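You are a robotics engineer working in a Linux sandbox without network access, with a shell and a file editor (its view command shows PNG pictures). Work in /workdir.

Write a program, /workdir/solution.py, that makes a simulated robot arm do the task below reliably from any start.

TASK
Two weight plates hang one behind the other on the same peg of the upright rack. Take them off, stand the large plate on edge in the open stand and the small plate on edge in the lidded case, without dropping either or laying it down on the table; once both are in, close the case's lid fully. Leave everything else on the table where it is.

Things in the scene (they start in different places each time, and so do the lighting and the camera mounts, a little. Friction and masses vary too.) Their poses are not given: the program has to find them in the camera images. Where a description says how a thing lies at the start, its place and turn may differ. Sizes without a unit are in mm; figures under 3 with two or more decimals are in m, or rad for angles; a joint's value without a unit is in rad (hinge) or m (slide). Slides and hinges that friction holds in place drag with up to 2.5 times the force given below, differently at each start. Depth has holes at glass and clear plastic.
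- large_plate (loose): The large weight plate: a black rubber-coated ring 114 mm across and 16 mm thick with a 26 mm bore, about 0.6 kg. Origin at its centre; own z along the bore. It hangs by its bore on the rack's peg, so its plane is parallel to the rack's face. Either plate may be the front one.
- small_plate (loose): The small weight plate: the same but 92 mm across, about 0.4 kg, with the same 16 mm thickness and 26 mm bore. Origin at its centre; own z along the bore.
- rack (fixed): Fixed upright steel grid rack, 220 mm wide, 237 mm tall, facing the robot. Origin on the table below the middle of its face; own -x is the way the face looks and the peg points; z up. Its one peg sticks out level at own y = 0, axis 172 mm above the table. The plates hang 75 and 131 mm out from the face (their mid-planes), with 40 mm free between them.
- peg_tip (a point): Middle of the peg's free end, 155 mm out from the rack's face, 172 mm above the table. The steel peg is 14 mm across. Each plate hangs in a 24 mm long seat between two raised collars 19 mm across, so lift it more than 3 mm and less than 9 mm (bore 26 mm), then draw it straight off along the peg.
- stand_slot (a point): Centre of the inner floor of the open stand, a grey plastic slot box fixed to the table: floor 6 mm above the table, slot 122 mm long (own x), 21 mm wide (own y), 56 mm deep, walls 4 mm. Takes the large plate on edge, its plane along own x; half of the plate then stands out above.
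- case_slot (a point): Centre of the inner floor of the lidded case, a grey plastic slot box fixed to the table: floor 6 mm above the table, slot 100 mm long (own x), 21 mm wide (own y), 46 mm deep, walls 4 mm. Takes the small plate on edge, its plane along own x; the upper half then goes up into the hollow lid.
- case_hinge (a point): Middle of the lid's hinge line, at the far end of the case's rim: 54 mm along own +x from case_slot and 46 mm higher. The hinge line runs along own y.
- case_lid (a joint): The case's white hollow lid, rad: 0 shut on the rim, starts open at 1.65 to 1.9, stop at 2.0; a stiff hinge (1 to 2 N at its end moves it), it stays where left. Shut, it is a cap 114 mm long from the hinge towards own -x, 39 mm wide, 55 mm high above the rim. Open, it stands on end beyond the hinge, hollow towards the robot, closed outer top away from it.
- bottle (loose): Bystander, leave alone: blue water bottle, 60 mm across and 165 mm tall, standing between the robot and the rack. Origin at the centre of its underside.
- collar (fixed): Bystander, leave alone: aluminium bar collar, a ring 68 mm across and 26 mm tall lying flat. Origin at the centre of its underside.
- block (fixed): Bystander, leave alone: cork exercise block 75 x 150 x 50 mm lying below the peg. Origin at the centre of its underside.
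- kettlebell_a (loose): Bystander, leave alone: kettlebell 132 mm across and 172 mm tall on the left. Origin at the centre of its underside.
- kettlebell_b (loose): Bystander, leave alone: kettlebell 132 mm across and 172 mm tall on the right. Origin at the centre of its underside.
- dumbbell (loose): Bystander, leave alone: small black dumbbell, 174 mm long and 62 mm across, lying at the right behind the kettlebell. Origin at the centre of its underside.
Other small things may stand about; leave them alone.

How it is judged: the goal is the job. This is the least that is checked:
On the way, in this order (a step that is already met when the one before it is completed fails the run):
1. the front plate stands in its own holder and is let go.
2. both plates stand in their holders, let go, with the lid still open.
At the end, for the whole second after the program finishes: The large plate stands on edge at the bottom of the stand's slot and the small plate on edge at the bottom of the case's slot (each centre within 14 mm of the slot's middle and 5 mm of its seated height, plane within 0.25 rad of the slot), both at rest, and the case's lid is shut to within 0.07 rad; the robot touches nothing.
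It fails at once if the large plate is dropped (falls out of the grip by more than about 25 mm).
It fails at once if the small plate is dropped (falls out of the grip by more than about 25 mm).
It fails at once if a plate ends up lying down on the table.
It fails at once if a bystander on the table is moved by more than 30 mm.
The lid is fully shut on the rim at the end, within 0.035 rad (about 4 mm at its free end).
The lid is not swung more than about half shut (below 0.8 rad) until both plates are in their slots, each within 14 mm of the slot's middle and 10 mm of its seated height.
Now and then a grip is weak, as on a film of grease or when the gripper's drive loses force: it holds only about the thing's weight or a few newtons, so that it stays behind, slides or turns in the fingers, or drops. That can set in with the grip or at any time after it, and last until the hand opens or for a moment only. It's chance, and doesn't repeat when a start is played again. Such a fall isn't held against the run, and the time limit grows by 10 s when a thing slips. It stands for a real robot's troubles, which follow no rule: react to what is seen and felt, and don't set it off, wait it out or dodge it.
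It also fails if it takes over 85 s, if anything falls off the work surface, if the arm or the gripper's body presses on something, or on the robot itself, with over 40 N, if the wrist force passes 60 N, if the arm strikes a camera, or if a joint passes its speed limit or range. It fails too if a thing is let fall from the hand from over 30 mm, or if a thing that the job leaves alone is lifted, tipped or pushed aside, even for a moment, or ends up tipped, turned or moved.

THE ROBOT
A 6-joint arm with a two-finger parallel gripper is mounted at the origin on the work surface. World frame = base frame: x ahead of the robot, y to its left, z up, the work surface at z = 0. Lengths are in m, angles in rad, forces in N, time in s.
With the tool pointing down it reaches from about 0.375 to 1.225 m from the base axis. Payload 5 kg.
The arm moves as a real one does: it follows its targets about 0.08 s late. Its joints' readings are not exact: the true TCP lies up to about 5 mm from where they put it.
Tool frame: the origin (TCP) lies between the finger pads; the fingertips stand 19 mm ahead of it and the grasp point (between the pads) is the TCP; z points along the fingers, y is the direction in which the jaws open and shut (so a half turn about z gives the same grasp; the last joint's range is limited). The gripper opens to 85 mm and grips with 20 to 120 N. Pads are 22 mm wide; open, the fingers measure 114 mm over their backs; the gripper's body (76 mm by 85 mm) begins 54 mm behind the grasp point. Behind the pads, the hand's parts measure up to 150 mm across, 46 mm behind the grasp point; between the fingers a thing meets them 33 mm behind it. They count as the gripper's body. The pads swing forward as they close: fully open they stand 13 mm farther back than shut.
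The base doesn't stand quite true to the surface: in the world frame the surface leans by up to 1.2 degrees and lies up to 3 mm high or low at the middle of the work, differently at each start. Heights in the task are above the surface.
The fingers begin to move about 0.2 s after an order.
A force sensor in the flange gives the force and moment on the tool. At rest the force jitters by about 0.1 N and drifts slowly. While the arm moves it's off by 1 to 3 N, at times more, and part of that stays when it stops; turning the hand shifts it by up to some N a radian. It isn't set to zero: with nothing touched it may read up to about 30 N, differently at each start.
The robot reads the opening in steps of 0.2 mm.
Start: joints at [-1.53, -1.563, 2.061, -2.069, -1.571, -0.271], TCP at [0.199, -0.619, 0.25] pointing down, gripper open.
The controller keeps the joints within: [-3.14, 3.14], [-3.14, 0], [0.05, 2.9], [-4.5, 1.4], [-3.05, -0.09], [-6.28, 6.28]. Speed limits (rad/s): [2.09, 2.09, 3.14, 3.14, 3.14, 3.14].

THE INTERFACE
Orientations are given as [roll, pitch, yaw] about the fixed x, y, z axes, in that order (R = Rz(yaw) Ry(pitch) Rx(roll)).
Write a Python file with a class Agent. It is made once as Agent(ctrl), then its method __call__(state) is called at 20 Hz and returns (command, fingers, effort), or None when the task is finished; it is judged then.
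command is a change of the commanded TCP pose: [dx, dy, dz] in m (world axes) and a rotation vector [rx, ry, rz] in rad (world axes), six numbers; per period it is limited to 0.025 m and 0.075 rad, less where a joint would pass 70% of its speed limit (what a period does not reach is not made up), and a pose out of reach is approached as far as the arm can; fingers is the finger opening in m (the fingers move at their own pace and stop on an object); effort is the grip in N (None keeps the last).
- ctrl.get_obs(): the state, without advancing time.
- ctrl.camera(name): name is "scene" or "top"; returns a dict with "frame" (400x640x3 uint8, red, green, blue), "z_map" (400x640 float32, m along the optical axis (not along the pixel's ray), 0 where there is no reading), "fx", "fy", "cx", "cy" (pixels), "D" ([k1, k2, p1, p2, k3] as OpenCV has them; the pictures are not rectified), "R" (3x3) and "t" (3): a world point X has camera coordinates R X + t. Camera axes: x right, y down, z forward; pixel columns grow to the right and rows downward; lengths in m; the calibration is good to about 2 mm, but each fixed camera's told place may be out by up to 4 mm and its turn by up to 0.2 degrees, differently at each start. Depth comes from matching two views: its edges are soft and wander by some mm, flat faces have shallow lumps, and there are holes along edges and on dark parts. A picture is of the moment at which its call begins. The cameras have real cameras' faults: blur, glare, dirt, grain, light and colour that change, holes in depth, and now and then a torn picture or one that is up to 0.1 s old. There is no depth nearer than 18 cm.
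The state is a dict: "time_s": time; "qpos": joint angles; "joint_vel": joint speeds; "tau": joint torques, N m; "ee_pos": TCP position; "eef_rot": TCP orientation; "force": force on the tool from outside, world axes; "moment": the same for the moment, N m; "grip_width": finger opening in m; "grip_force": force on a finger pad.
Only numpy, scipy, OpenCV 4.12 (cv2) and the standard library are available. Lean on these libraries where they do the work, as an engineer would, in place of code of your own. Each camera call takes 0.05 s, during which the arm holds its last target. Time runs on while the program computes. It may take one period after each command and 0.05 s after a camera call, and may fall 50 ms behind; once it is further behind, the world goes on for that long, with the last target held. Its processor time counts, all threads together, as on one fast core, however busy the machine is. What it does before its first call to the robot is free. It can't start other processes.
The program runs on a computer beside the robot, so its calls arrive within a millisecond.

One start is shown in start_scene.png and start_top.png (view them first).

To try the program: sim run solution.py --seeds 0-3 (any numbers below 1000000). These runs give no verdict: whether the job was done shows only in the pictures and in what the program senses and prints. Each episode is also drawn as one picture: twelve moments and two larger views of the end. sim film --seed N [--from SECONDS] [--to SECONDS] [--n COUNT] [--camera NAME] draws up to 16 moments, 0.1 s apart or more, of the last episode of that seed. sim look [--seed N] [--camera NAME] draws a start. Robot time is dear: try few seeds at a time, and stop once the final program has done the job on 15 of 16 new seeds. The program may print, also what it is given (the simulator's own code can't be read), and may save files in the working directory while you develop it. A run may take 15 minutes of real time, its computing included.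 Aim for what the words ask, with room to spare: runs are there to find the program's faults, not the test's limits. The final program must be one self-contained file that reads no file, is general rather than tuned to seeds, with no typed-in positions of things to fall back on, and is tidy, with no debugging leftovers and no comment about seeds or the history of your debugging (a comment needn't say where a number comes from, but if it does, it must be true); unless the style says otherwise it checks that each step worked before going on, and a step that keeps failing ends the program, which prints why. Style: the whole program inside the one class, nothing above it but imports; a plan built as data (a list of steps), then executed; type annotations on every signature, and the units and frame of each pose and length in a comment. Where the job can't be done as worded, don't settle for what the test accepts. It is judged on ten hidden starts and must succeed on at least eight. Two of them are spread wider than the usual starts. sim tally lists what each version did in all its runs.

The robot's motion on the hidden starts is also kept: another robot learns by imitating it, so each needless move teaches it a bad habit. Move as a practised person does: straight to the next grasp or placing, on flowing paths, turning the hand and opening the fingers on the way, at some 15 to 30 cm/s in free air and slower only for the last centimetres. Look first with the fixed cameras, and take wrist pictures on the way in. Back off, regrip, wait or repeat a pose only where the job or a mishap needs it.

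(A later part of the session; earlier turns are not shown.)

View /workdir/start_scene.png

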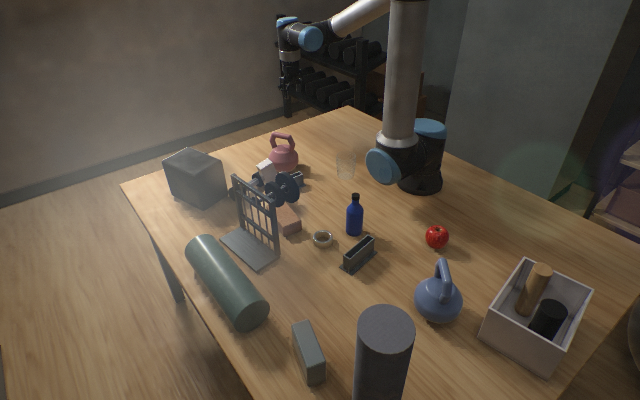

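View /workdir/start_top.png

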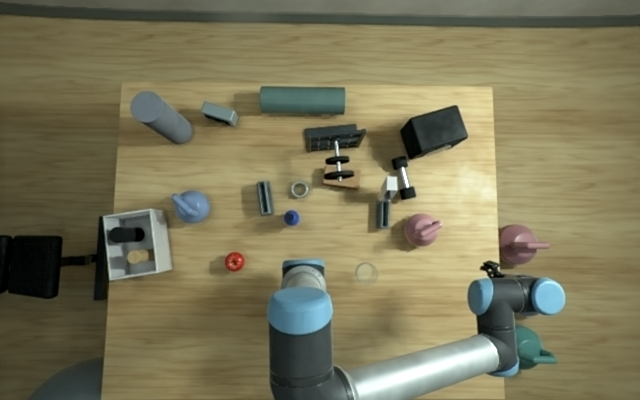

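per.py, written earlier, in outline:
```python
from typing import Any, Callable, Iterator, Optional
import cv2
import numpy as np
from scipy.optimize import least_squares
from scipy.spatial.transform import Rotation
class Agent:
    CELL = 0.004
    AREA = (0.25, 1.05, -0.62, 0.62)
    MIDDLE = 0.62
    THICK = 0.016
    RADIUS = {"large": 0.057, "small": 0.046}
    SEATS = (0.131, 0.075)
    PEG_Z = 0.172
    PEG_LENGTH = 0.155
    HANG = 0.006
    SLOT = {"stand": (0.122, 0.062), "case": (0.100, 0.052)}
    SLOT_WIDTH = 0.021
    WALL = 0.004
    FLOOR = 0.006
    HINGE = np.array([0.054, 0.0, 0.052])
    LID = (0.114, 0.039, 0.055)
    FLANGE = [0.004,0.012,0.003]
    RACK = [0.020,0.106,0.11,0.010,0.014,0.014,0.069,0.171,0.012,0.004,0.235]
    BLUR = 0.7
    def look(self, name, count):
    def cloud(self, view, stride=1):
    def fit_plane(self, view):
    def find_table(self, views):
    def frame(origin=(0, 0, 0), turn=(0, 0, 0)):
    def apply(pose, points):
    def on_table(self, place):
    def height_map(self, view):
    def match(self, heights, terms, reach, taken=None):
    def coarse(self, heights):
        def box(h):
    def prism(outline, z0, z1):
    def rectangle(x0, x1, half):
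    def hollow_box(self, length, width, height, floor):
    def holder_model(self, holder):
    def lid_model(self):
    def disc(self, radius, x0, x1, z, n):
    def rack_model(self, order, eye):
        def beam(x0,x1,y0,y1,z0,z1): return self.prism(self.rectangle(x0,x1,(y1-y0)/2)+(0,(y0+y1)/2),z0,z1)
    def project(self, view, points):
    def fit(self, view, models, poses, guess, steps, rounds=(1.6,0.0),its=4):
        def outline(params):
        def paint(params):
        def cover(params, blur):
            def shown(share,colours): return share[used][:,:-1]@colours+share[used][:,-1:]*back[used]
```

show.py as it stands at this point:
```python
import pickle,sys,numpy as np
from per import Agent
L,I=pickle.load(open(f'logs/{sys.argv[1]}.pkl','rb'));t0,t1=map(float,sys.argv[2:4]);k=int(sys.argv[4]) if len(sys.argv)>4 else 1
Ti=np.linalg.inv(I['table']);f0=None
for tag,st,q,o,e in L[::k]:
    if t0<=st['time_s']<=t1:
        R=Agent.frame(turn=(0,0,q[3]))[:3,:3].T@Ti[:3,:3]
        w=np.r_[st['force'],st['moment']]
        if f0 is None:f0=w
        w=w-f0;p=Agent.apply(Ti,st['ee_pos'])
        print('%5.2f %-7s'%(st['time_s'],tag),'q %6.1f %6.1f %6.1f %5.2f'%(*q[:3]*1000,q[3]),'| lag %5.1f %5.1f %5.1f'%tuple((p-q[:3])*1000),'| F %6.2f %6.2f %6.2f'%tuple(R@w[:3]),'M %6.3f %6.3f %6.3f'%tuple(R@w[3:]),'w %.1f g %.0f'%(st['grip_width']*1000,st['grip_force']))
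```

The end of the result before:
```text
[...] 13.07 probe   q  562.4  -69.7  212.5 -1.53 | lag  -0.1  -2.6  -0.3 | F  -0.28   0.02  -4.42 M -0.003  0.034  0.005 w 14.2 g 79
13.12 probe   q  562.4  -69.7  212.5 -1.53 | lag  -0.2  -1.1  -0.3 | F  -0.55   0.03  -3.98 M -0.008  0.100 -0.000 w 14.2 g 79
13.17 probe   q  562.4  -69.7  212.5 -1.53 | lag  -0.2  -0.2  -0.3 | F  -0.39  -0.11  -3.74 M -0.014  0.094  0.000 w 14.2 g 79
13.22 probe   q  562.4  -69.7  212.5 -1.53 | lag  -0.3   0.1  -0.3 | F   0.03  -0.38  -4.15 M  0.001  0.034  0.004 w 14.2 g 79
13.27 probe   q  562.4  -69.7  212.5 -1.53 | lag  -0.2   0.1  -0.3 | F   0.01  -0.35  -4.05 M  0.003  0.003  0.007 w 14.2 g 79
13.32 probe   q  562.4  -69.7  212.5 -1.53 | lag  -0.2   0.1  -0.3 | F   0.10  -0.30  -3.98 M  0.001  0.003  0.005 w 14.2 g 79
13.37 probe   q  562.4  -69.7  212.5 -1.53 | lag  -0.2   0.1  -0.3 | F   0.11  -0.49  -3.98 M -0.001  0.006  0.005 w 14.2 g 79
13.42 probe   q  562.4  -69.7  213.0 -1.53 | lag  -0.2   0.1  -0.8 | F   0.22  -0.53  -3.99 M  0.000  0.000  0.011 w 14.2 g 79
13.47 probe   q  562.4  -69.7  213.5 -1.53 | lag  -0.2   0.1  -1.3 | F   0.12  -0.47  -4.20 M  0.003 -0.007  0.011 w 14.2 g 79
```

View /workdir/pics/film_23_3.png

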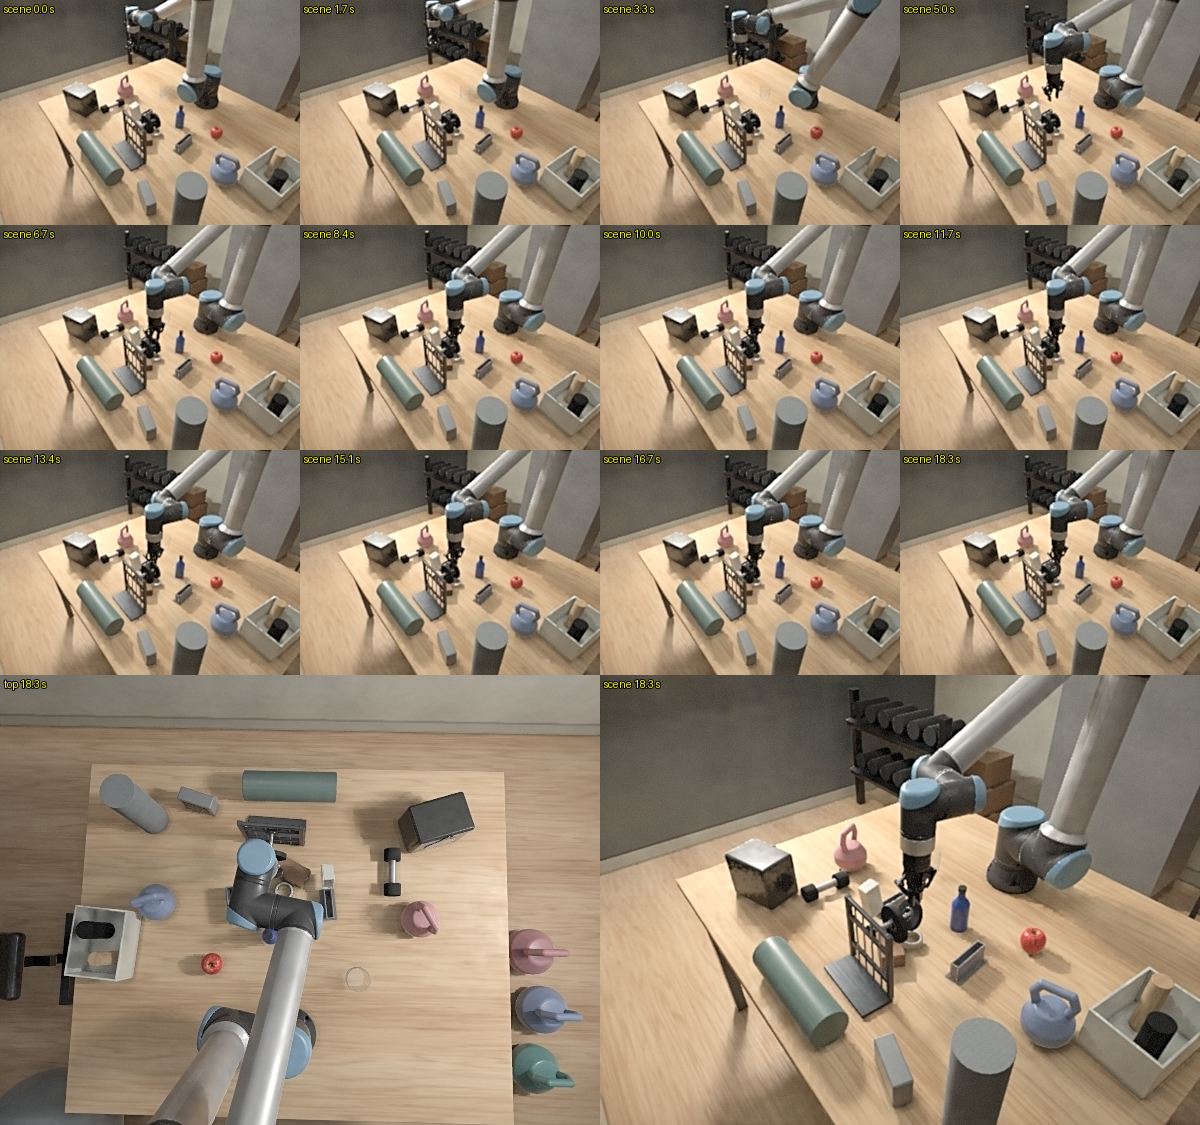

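```bash
cd /workdir; cat > an.py <<'E'
import pickle,sys,numpy as np,itertools
from per import Agent
np.set_printoptions(precision=3,suppress=True,linewidth=200)
for k in sys.argv[1:]:
    L,I=pickle.load(open(f'logs/{k}.pkl','rb'));T=I['table'][:3,:3]
    G=[(t,list(g)) for t,g in itertools.groupby(L,key=lambda l:l[0])]
    print([(t,round(g[0][1]['time_s'],1)) for t,g in G]);print(T[:,2],I['stand'],I['case'],[I['fit'][n][1] for n in I['fit']])
    for t,g in G:
        w=np.mean([np.r_[l[1]['force'],l[1]['moment']] for l in g[-8:]],axis=0);q=g[-1][2];R=Agent.frame(turn=(0,0,q[3]))[:3,:3].T@T.T
        if t=='still':w0=w
        if t in('close','hard','lift','draw'):
            f=R@(w-w0)[:3];m=R@(w-w0)[3:];print(t,f,m, 'g dir',R@[0,0,-1],'yaw',q[3].round(2))
E
python3 an.py 00294294 08857709
```

```text
[('go', 0.0), ('still', 6.2), ('close', 7.0), ('hard', 8.0), ('lift', 8.6), ('probe', 9.9), ('draw', 16.3), ('carry', 17.8), ('down', 21.8), ('probey', 24.0), ('probex', 26.8), ('seat', 30.8), ('open', 33.2), ('go', 34.8), ('still', 39.2), ('close', 40.0), ('hard', 41.0), ('lift', 41.6), ('probe', 42.9), ('draw', 48.8), ('carry', 51.7), ('down', 55.6), ('probey', 57.7), ('probex', 60.6), ('seat', 65.5), ('open', 68.3)]
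[-0.004 -0.016  1.   ] (np.float64(-0.0058094584020134), np.float64(-0.0026078325670187653), np.float64(-0.0009754560341866114)) (np.float64(-0.0040539875227153955), np.float64(0.0010377244355867636), np.float64(-0.00023505633451172125)) [array([ 0.696, -0.068,  0.038]), array([ 0.484,  0.21 , -0.196]), array([ 0.428, -0.207,  0.186,  1.658])]
close [-0.234 -0.71   1.886] [-0.191  0.002 -0.003] g dir [ 0.015 -0.004 -1.   ] yaw -1.53
hard [0.038 1.489 2.07 ] [ 0.455 -0.073 -0.001] g dir [ 0.015 -0.004 -1.   ] yaw -1.53
lift [-0.138 -0.122 -4.029] [ 0.007 -0.003  0.001] g dir [ 0.015 -0.004 -1.   ] yaw -1.53
draw [-0.065 -0.084 -4.142] [-0.006 -0.005 -0.002] g dir [ 0.015 -0.004 -1.   ] yaw -1.53
close [  0.109 -12.922   9.563] [-3.918 -0.067  0.001] g dir [ 0.015 -0.004 -1.   ] yaw -1.53
hard [ -0.512 -17.052  14.109] [-5.163  0.145  0.007] g dir [ 0.015 -0.004 -1.   ] yaw -1.53
lift [-0.278 -0.016 -5.846] [ 0.008 -0.006 -0.003] g dir [ 0.015 -0.004 -1.   ] yaw -1.53
draw [-0.4    0.309 -6.062] [-0.002 -0.009 -0.007] g dir [ 0.015 -0.004 -1.   ] yaw -1.53
[('go', 0.0), ('still', 7.0), ('close', 7.8), ('hard', 8.8), ('lift', 9.4), ('probe', 10.7), ('draw', 17.2), ('carry', 18.7), ('down', 23.5), ('probey', 27.6), ('probex', 30.4), ('seat', 35.1), ('open', 38.0), ('go', 39.6), ('still', 44.1), ('close', 44.9), ('hard', 45.9), ('lift', 46.5), ('probe', 47.8), ('draw', 54.3), ('carry', 57.3), ('down', 60.8), ('probey', 63.0), ('probex', 65.8), ('seat', 69.8), ('open', 72.2)]
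[0.015 0.003 1.   ] (np.float64(-0.0012409757454195439), np.float64(0.004445496381517921), np.float64(-0.0005086847736944927)) (np.float64(-0.007796107165296144), np.float64(0.001975360548454799), np.float64(-0.0006451028931781233)) [array([ 0.687,  0.062, -0.21 ]), array([ 0.407, -0.298, -0.19 ]), array([0.486, 0.298, 0.228, 1.831])]
close [ 0.072 -2.409  4.14 ] [-0.723 -0.027  0.006] g dir [-0.006  0.014 -1.   ] yaw -1.78
hard [ 0.053 -1.372  4.669] [-0.398  0.011  0.004] g dir [-0.006  0.014 -1.   ] yaw -1.78
lift [ 0.021  0.023 -5.37 ] [ 0.007 -0.02   0.001] g dir [-0.006  0.014 -1.   ] yaw -1.78
draw [ 0.323  0.184 -5.375] [-0.003 -0.021 -0.004] g dir [-0.006  0.014 -1.   ] yaw -1.78
close [ 0.373 -1.966  3.613] [-0.625 -0.086  0.008] g dir [-0.006  0.014 -1.   ] yaw -1.78
hard [-0.014  0.139  3.735] [0.003 0.027 0.   ] g dir [-0.006  0.014 -1.   ] yaw -1.78
lift [ 0.406  0.159 -5.15 ] [ 0.007 -0.032  0.   ] g dir [-0.006  0.014 -1.   ] yaw -1.78
draw [ 0.334  0.349 -5.018] [ 0.007 -0.03  -0.001] g dir [-0.006  0.014 -1.   ] yaw -1.78
```

```bash
cd /workdir; python3 show.py 08857709 23.7 25.1; python3 show.py 08857709 37.2 38.9; python3 show.py 08857709 30.6 32.2 2; sim film --seed 3 --from 15 --to 18.3 --n 4
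```

```text
23.71 down    q  404.4 -301.3  174.0 -3.33 | lag  -0.2   0.3  -0.5 | F   0.00   0.00   0.00 M  0.000  0.000  0.000 w 14.6 g 80
23.76 down    q  404.4 -301.3  174.0 -3.33 | lag  -0.2   0.3  -0.4 | F   0.01  -0.17   0.12 M -0.002 -0.006  0.003 w 14.6 g 80
23.81 down    q  404.4 -301.3  174.0 -3.33 | lag  -0.2   0.3  -0.4 | F   0.07  -0.08  -0.02 M -0.002 -0.004  0.004 w 14.6 g 80
23.86 down    q  404.4 -301.3  174.0 -3.33 | lag  -0.2   0.3  -0.4 | F  -0.06  -0.16   0.03 M -0.008  0.004  0.003 w 14.6 g 80
23.91 down    q  404.4 -301.3  174.0 -3.33 | lag  -0.2   0.3  -0.4 | F  -0.07  -0.21   0.09 M -0.013  0.001  0.002 w 14.6 g 80
23.96 down    q  404.4 -301.3  174.0 -3.33 | lag  -0.2   0.3  -0.4 | F   0.01  -0.09   0.06 M -0.010 -0.004  0.005 w 14.6 g 80
24.01 down    q  404.4 -301.3  174.0 -3.33 | lag  -0.2   0.3  -0.4 | F   0.04  -0.31   0.00 M -0.005 -0.002  0.005 w 14.6 g 80
24.06 down    q  404.4 -301.3  174.0 -3.33 | lag  -0.2   0.3  -0.4 | F  -0.02  -0.12   0.16 M -0.001 -0.003  0.002 w 14.6 g 80
24.11 down    q  404.4 -301.3  173.0 -3.33 | lag  -0.2   0.3   0.6 | F  -0.08  -0.26  -0.02 M -0.008 -0.004  0.003 w 14.6 g 80
24.16 down    q  404.4 -301.3  172.0 -3.33 | lag  -0.2   0.3   1.5 | F  -0.33  -0.32   0.59 M -0.006 -0.013 -0.001 w 14.6 g 80
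24.21 down    q  404.4 -301.3  171.0 -3.33 | lag  -0.1   0.2   2.0 | F  -0.08  -0.21   0.29 M  0.004  0.001 -0.003 w 14.6 g 80
24.26 down    q  404.4 -301.3  170.0 -3.33 | lag  -0.2   0.3   2.1 | F   0.03  -0.47  -0.22 M -0.015 -0.005  0.004 w 14.6 g 80
24.31 down    q  404.4 -301.3  169.0 -3.33 | lag  -0.2   0.3   2.0 | F  -0.10  -0.42   0.22 M -0.015 -0.005  0.007 w 14.6 g 80
24.36 down    q  404.4 -301.3  168.0 -3.33 | lag  -0.2   0.3   2.0 | F  -0.28  -0.35  -0.40 M -0.008 -0.010  0.012 w 14.6 g 80
24.41 down    q  404.4 -301.3  167.0 -3.33 | lag  -0.2   0.3   2.0 | F  -0.08  -0.45  -0.10 M -0.014  0.001  0.007 w 14.6 g 80
24.46 down    q  404.4 -301.3  166.0 -3.33 | lag  -0.2   0.3   2.0 | F  -0.35  -0.45  -0.18 M -0.005 -0.004  0.004 w 14.6 g 80
24.51 down    q  404.4 -301.3  165.0 -3.33 | lag  -0.2   0.3   2.0 | F   0.16  -0.68  -0.29 M -0.015 -0.007  0.005 w 14.6 g 80
24.56 down    q  404.4 -301.3  164.0 -3.33 | lag  -0.2   0.3   2.0 | F   0.20  -0.82  -0.18 M -0.004  0.004  0.004 w 14.6 g 80
24.61 down    q  404.4 -301.3  163.0 -3.33 | lag  -0.2   0.3   2.0 | F   0.07  -0.82  -0.23 M -0.014 -0.002  0.001 w 14.6 g 80
24.66 down    q  404.4 -301.3  162.0 -3.33 | lag  -0.2   0.3   2.0 | F   0.03  -0.90   0.12 M -0.009  0.005  0.007 w 14.6 g 80
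24.71 down    q  404.4 -301.3  161.0 -3.33 | lag  -0.2   0.3   2.0 | F  -0.01  -0.96   0.20 M -0.006  0.002  0.010 w 14.6 g 80
24.76 down    q  404.4 -301.3  160.0 -3.33 | lag  -0.2   0.3   2.0 | F  -0.84  -0.60   0.39 M -0.012  0.008 -0.007 w 14.6 g 80
24.81 down    q  404.4 -301.3  160.0 -3.33 | lag  -0.1   0.2   1.1 | F   1.97  -2.92  15.78 M -0.880 -0.719 -0.009 w 14.6 g 82
24.86 down    q  404.4 -301.3  160.0 -3.33 | lag   0.2  -0.2   0.8 | F   5.78  -7.03  27.73 M -2.398 -1.995 -0.015 w 14.6 g 83
24.91 down    q  404.4 -301.3  160.0 -3.33 | lag   0.3  -0.3   0.8 | F   6.49  -7.86  27.61 M -2.668 -2.266 -0.016 w 14.6 g 83
24.96 down    q  404.4 -301.3  160.0 -3.33 | lag   0.3  -0.3   0.8 | F   6.50  -7.88  26.74 M -2.633 -2.280 -0.010 w 14.6 g 83
25.01 down    q  404.4 -301.3  160.0 -3.33 | lag   0.3  -0.3   0.8 | F   6.46  -7.80  26.46 M -2.590 -2.273 -0.018 w 14.6 g 83
25.06 down    q  404.4 -301.3  160.0 -3.33 | lag   0.3  -0.3   0.8 | F   6.49  -7.71  26.34 M -2.573 -2.258 -0.026 w 14.6 g 83
37.21 seat    q  404.0 -296.7  112.0 -3.33 | lag  -0.2   0.3   2.0 | F   0.00   0.00   0.00 M  0.000  0.000  0.000 w 14.6 g 80
37.26 seat    q  404.0 -296.7  111.0 -3.33 | lag  -0.2   0.3   2.0 | F   0.72   0.44   0.22 M  0.003 -0.002  0.005 w 14.6 g 80
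37.31 seat    q  404.0 -296.7  110.0 -3.33 | lag  -0.2   0.3   2.0 | F   0.63   0.66  -0.09 M -0.005 -0.002  0.003 w 14.6 g 80
37.36 seat    q  404.0 -296.7  109.0 -3.33 | lag  -0.2   0.3   2.0 | F   0.37   0.47   0.17 M -0.010 -0.010 -0.001 w 14.6 g 80
37.41 seat    q  404.0 -296.7  108.0 -3.33 | lag  -0.2   0.3   2.0 | F   0.18  -0.18   0.40 M -0.012  0.001  0.007 w 14.6 g 80
37.46 seat    q  404.0 -296.7  107.0 -3.33 | lag  -0.2   0.3   2.1 | F   0.73  -0.16   0.43 M -0.005 -0.001  0.006 w 14.6 g 80
37.51 seat    q  404.0 -296.7  106.0 -3.33 | lag  -0.2   0.3   2.1 | F   0.06   0.74   0.62 M -0.004  0.001  0.001 w 14.6 g 80
37.56 seat    q  404.0 -296.7  105.0 -3.33 | lag  -0.2   0.3   2.1 | F   0.26   0.18   0.23 M -0.006 -0.003  0.007 w 14.6 g 80
37.61 seat    q  404.0 -296.7  104.0 -3.33 | lag  -0.2   0.3   2.0 | F   0.58   0.38  -0.02 M -0.009 -0.002 -0.001 w 14.6 g 80
37.66 seat    q  404.0 -296.7  104.0 -3.33 | lag   0.0  -0.1   1.5 | F   7.92  -6.39  34.35 M -2.306 -2.495  0.031 w 14.6 g 85
37.71 seat    q  404.0 -296.7  104.0 -3.33 | lag   0.4  -0.6   1.4 | F  12.95 -11.24  52.18 M -4.288 -4.342  0.073 w 14.6 g 87
37.76 seat    q  404.0 -296.7  104.0 -3.33 | lag   0.6  -0.8   1.4 | F  14.01 -12.71  52.78 M -4.723 -4.612  0.090 w 14.6 g 87
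37.81 seat    q  404.0 -296.7  104.0 -3.33 | lag   0.7  -0.9   1.4 | F  14.16 -12.39  51.64 M -4.652 -4.622  0.084 w 14.6 g 87
37.86 seat    q  404.0 -296.7  104.0 -3.33 | lag   0.7  -0.8   1.4 | F  14.22 -12.00  50.75 M -4.556 -4.583  0.087 w 14.6 g 87
37.91 seat    q  404.0 -296.7  104.0 -3.33 | lag   0.6  -0.8   1.4 | F  14.09 -11.80  50.16 M -4.498 -4.552  0.084 w 14.6 g 87
37.96 open    q  404.0 -296.7  104.0 -3.33 | lag   0.6  -0.8   1.4 | F  13.92 -11.96  50.09 M -4.477 -4.538  0.085 w 14.6 g 87
38.01 open    q  404.0 -296.7  104.0 -3.33 | lag   0.6  -0.8   1.4 | F  13.96 -11.93  49.96 M -4.460 -4.531  0.082 w 14.6 g 87
38.06 open    q  404.0 -296.7  104.0 -3.33 | lag   0.6  -0.8   1.4 | F  13.79 -11.72  49.91 M -4.457 -4.530  0.090 w 14.6 g 87
38.11 open    q  404.0 -296.7  104.0 -3.33 | lag   0.6  -0.8   1.4 | F  13.77 -11.91  49.94 M -4.460 -4.530  0.086 w 14.6 g 87
38.16 open    q  404.0 -296.7  104.0 -3.33 | lag   0.6  -0.8   1.4 | F  13.90 -11.91  50.04 M -4.463 -4.529  0.083 w 14.6 g 87
38.21 open    q  404.0 -296.7  104.0 -3.33 | lag   0.3  -0.4   0.7 | F   0.71   0.50   5.08 M -0.019 -0.007  0.004 w 20.5 g 0
38.26 open    q  404.0 -296.7  104.0 -3.33 | lag   0.1  -0.1   0.3 | F   0.23   0.24   4.98 M -0.012 -0.009  0.006 w 27.9 g 0
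38.31 open    q  404.0 -296.7  104.0 -3.33 | lag   0.0  -0.0   0.1 | F   0.11   0.52   5.31 M  0.001  0.010 -0.000 w 31.9 g 0
38.36 open    q  404.0 -296.7  104.0 -3.33 | lag   0.0  -0.0   0.0 | F  -0.06   0.56   5.18 M  0.007  0.019  0.006 w 32.0 g 0
38.41 open    q  404.0 -296.7  104.0 -3.33 | lag  -0.0  -0.0   0.0 | F   0.07   0.70   5.39 M  0.003  0.007  0.001 w 32.0 g 0
38.46 open    q  404.0 -296.7  104.0 -3.33 | lag  -0.0  -0.0   0.0 | F   0.07   0.38   5.13 M -0.006  0.011  0.008 w 32.0 g 0
38.51 open    q  404.0 -296.7  104.0 -3.33 | lag  -0.0  -0.0   0.0 | F   0.26   0.62   5.28 M  0.002  0.019  0.003 w 32.0 g 0
38.56 open    q  404.0 -296.7  104.0 -3.33 | lag  -0.0   0.0   0.0 | F   0.08   0.67   5.30 M -0.005  0.012  0.004 w 32.0 g 0
38.61 open    q  404.0 -296.7  104.0 -3.33 | lag  -0.0  -0.0   0.0 | F   0.03   0.65   5.22 M -0.000  0.018 -0.001 w 32.0 g 0
38.66 open    q  404.0 -296.7  104.0 -3.33 | lag  -0.0  -0.0  -0.0 | F   0.06   0.67   5.20 M  0.009  0.016  0.004 w 32.0 g 0
38.71 open    q  404.0 -296.7  104.0 -3.33 | lag   0.0  -0.0   0.0 | F  -0.04   0.49   5.39 M  0.007  0.019 -0.002 w 32.0 g 0
38.76 open    q  404.0 -296.7  105.1 -3.33 | lag  -0.0   0.0  -1.1 | F   0.06   0.70   5.24 M  0.004  0.016  0.001 w 32.0 g 0
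38.81 open    q  404.0 -296.7  108.3 -3.33 | lag  -0.0   0.0  -4.2 | F   0.23   0.65   4.56 M  0.001  0.004  0.003 w 32.0 g 0
38.86 open    q  404.0 -296.7  113.2 -3.33 | lag  -0.1   0.1  -8.4 | F   0.58   1.13   3.66 M  0.012  0.010  0.002 w 32.0 g 0
30.66 probex  q  405.2 -296.9  149.0 -3.33 | lag  -0.2   0.3  -0.4 | F   0.00   0.00   0.00 M  0.000  0.000  0.000 w 14.6 g 80
30.76 probex  q  407.2 -297.3  149.0 -3.33 | lag  -2.1   0.7  -0.4 | F   0.54   0.25   0.27 M -0.002 -0.092 -0.006 w 14.6 g 80
30.86 probex  q  409.1 -297.6  149.0 -3.33 | lag  -2.6   0.8  -0.4 | F   0.28  -0.20   0.56 M -0.001 -0.006  0.005 w 14.6 g 80
30.96 probex  q  411.1 -298.0  149.0 -3.33 | lag  -2.6   0.7  -0.4 | F  -0.18  -0.01  -0.08 M  0.011 -0.002 -0.005 w 14.6 g 80
31.06 probex  q  413.1 -298.4  149.0 -3.33 | lag  -2.6   0.8  -0.4 | F   0.26  -0.31   0.09 M  0.004  0.000  0.003 w 14.6 g 80
31.16 probex  q  415.0 -298.8  149.0 -3.33 | lag  -2.5   0.8  -0.4 | F  -0.42  -0.04   0.64 M  0.009  0.004 -0.003 w 14.6 g 80
31.26 probex  q  417.0 -299.2  149.0 -3.33 | lag  -2.6   0.8  -0.4 | F   0.01   0.55   0.62 M  0.007  0.004  0.007 w 14.6 g 80
31.36 probex  q  419.0 -299.5  149.0 -3.33 | lag  -2.6   0.7  -0.4 | F   0.16   0.45   0.36 M  0.017  0.005  0.001 w 14.6 g 80
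31.46 probex  q  420.9 -299.9  149.0 -3.33 | lag  -2.6   0.8  -0.4 | F   0.58   0.17   0.37 M  0.008 -0.005  0.003 w 14.6 g 80
31.56 probex  q  422.9 -300.3  149.0 -3.33 | lag  -2.6   0.7  -0.4 | F   0.67   0.48   0.47 M  0.010 -0.004 -0.003 w 14.6 g 80
31.66 probex  q  424.9 -300.7  149.0 -3.33 | lag  -2.6   0.7  -0.4 | F   1.21   0.06   0.89 M  0.007  0.002  0.004 w 14.6 g 80
31.76 probex  q  426.8 -301.1  149.0 -3.33 | lag  -2.6   0.7  -0.4 | F   0.53  -0.06   0.42 M  0.003 -0.003 -0.000 w 14.6 g 80
31.86 probex  q  428.8 -301.4  149.0 -3.33 | lag  -2.6   0.7  -0.4 | F   0.07   0.36   0.20 M  0.012 -0.005 -0.002 w 14.6 g 80
31.96 probex  q  429.8 -301.6  149.0 -3.33 | lag  -1.6   0.6  -0.4 | F   4.56   0.26   3.58 M -0.074 -1.574  0.001 w 14.6 g 80
32.06 probex  q  429.8 -301.6  149.0 -3.33 | lag  -0.7   0.3  -0.4 | F  12.26  -0.42   9.98 M -0.288 -3.934  0.030 w 14.6 g 81
32.16 probex  q  429.8 -301.6  149.0 -3.33 | lag  -0.7   0.3  -0.4 | F  12.18  -0.25   9.52 M -0.208 -3.912  0.020 w 14.6 g 81
picture: /workdir/pics/part_0_3.png
```

View /workdir/pics/part_0_3.png

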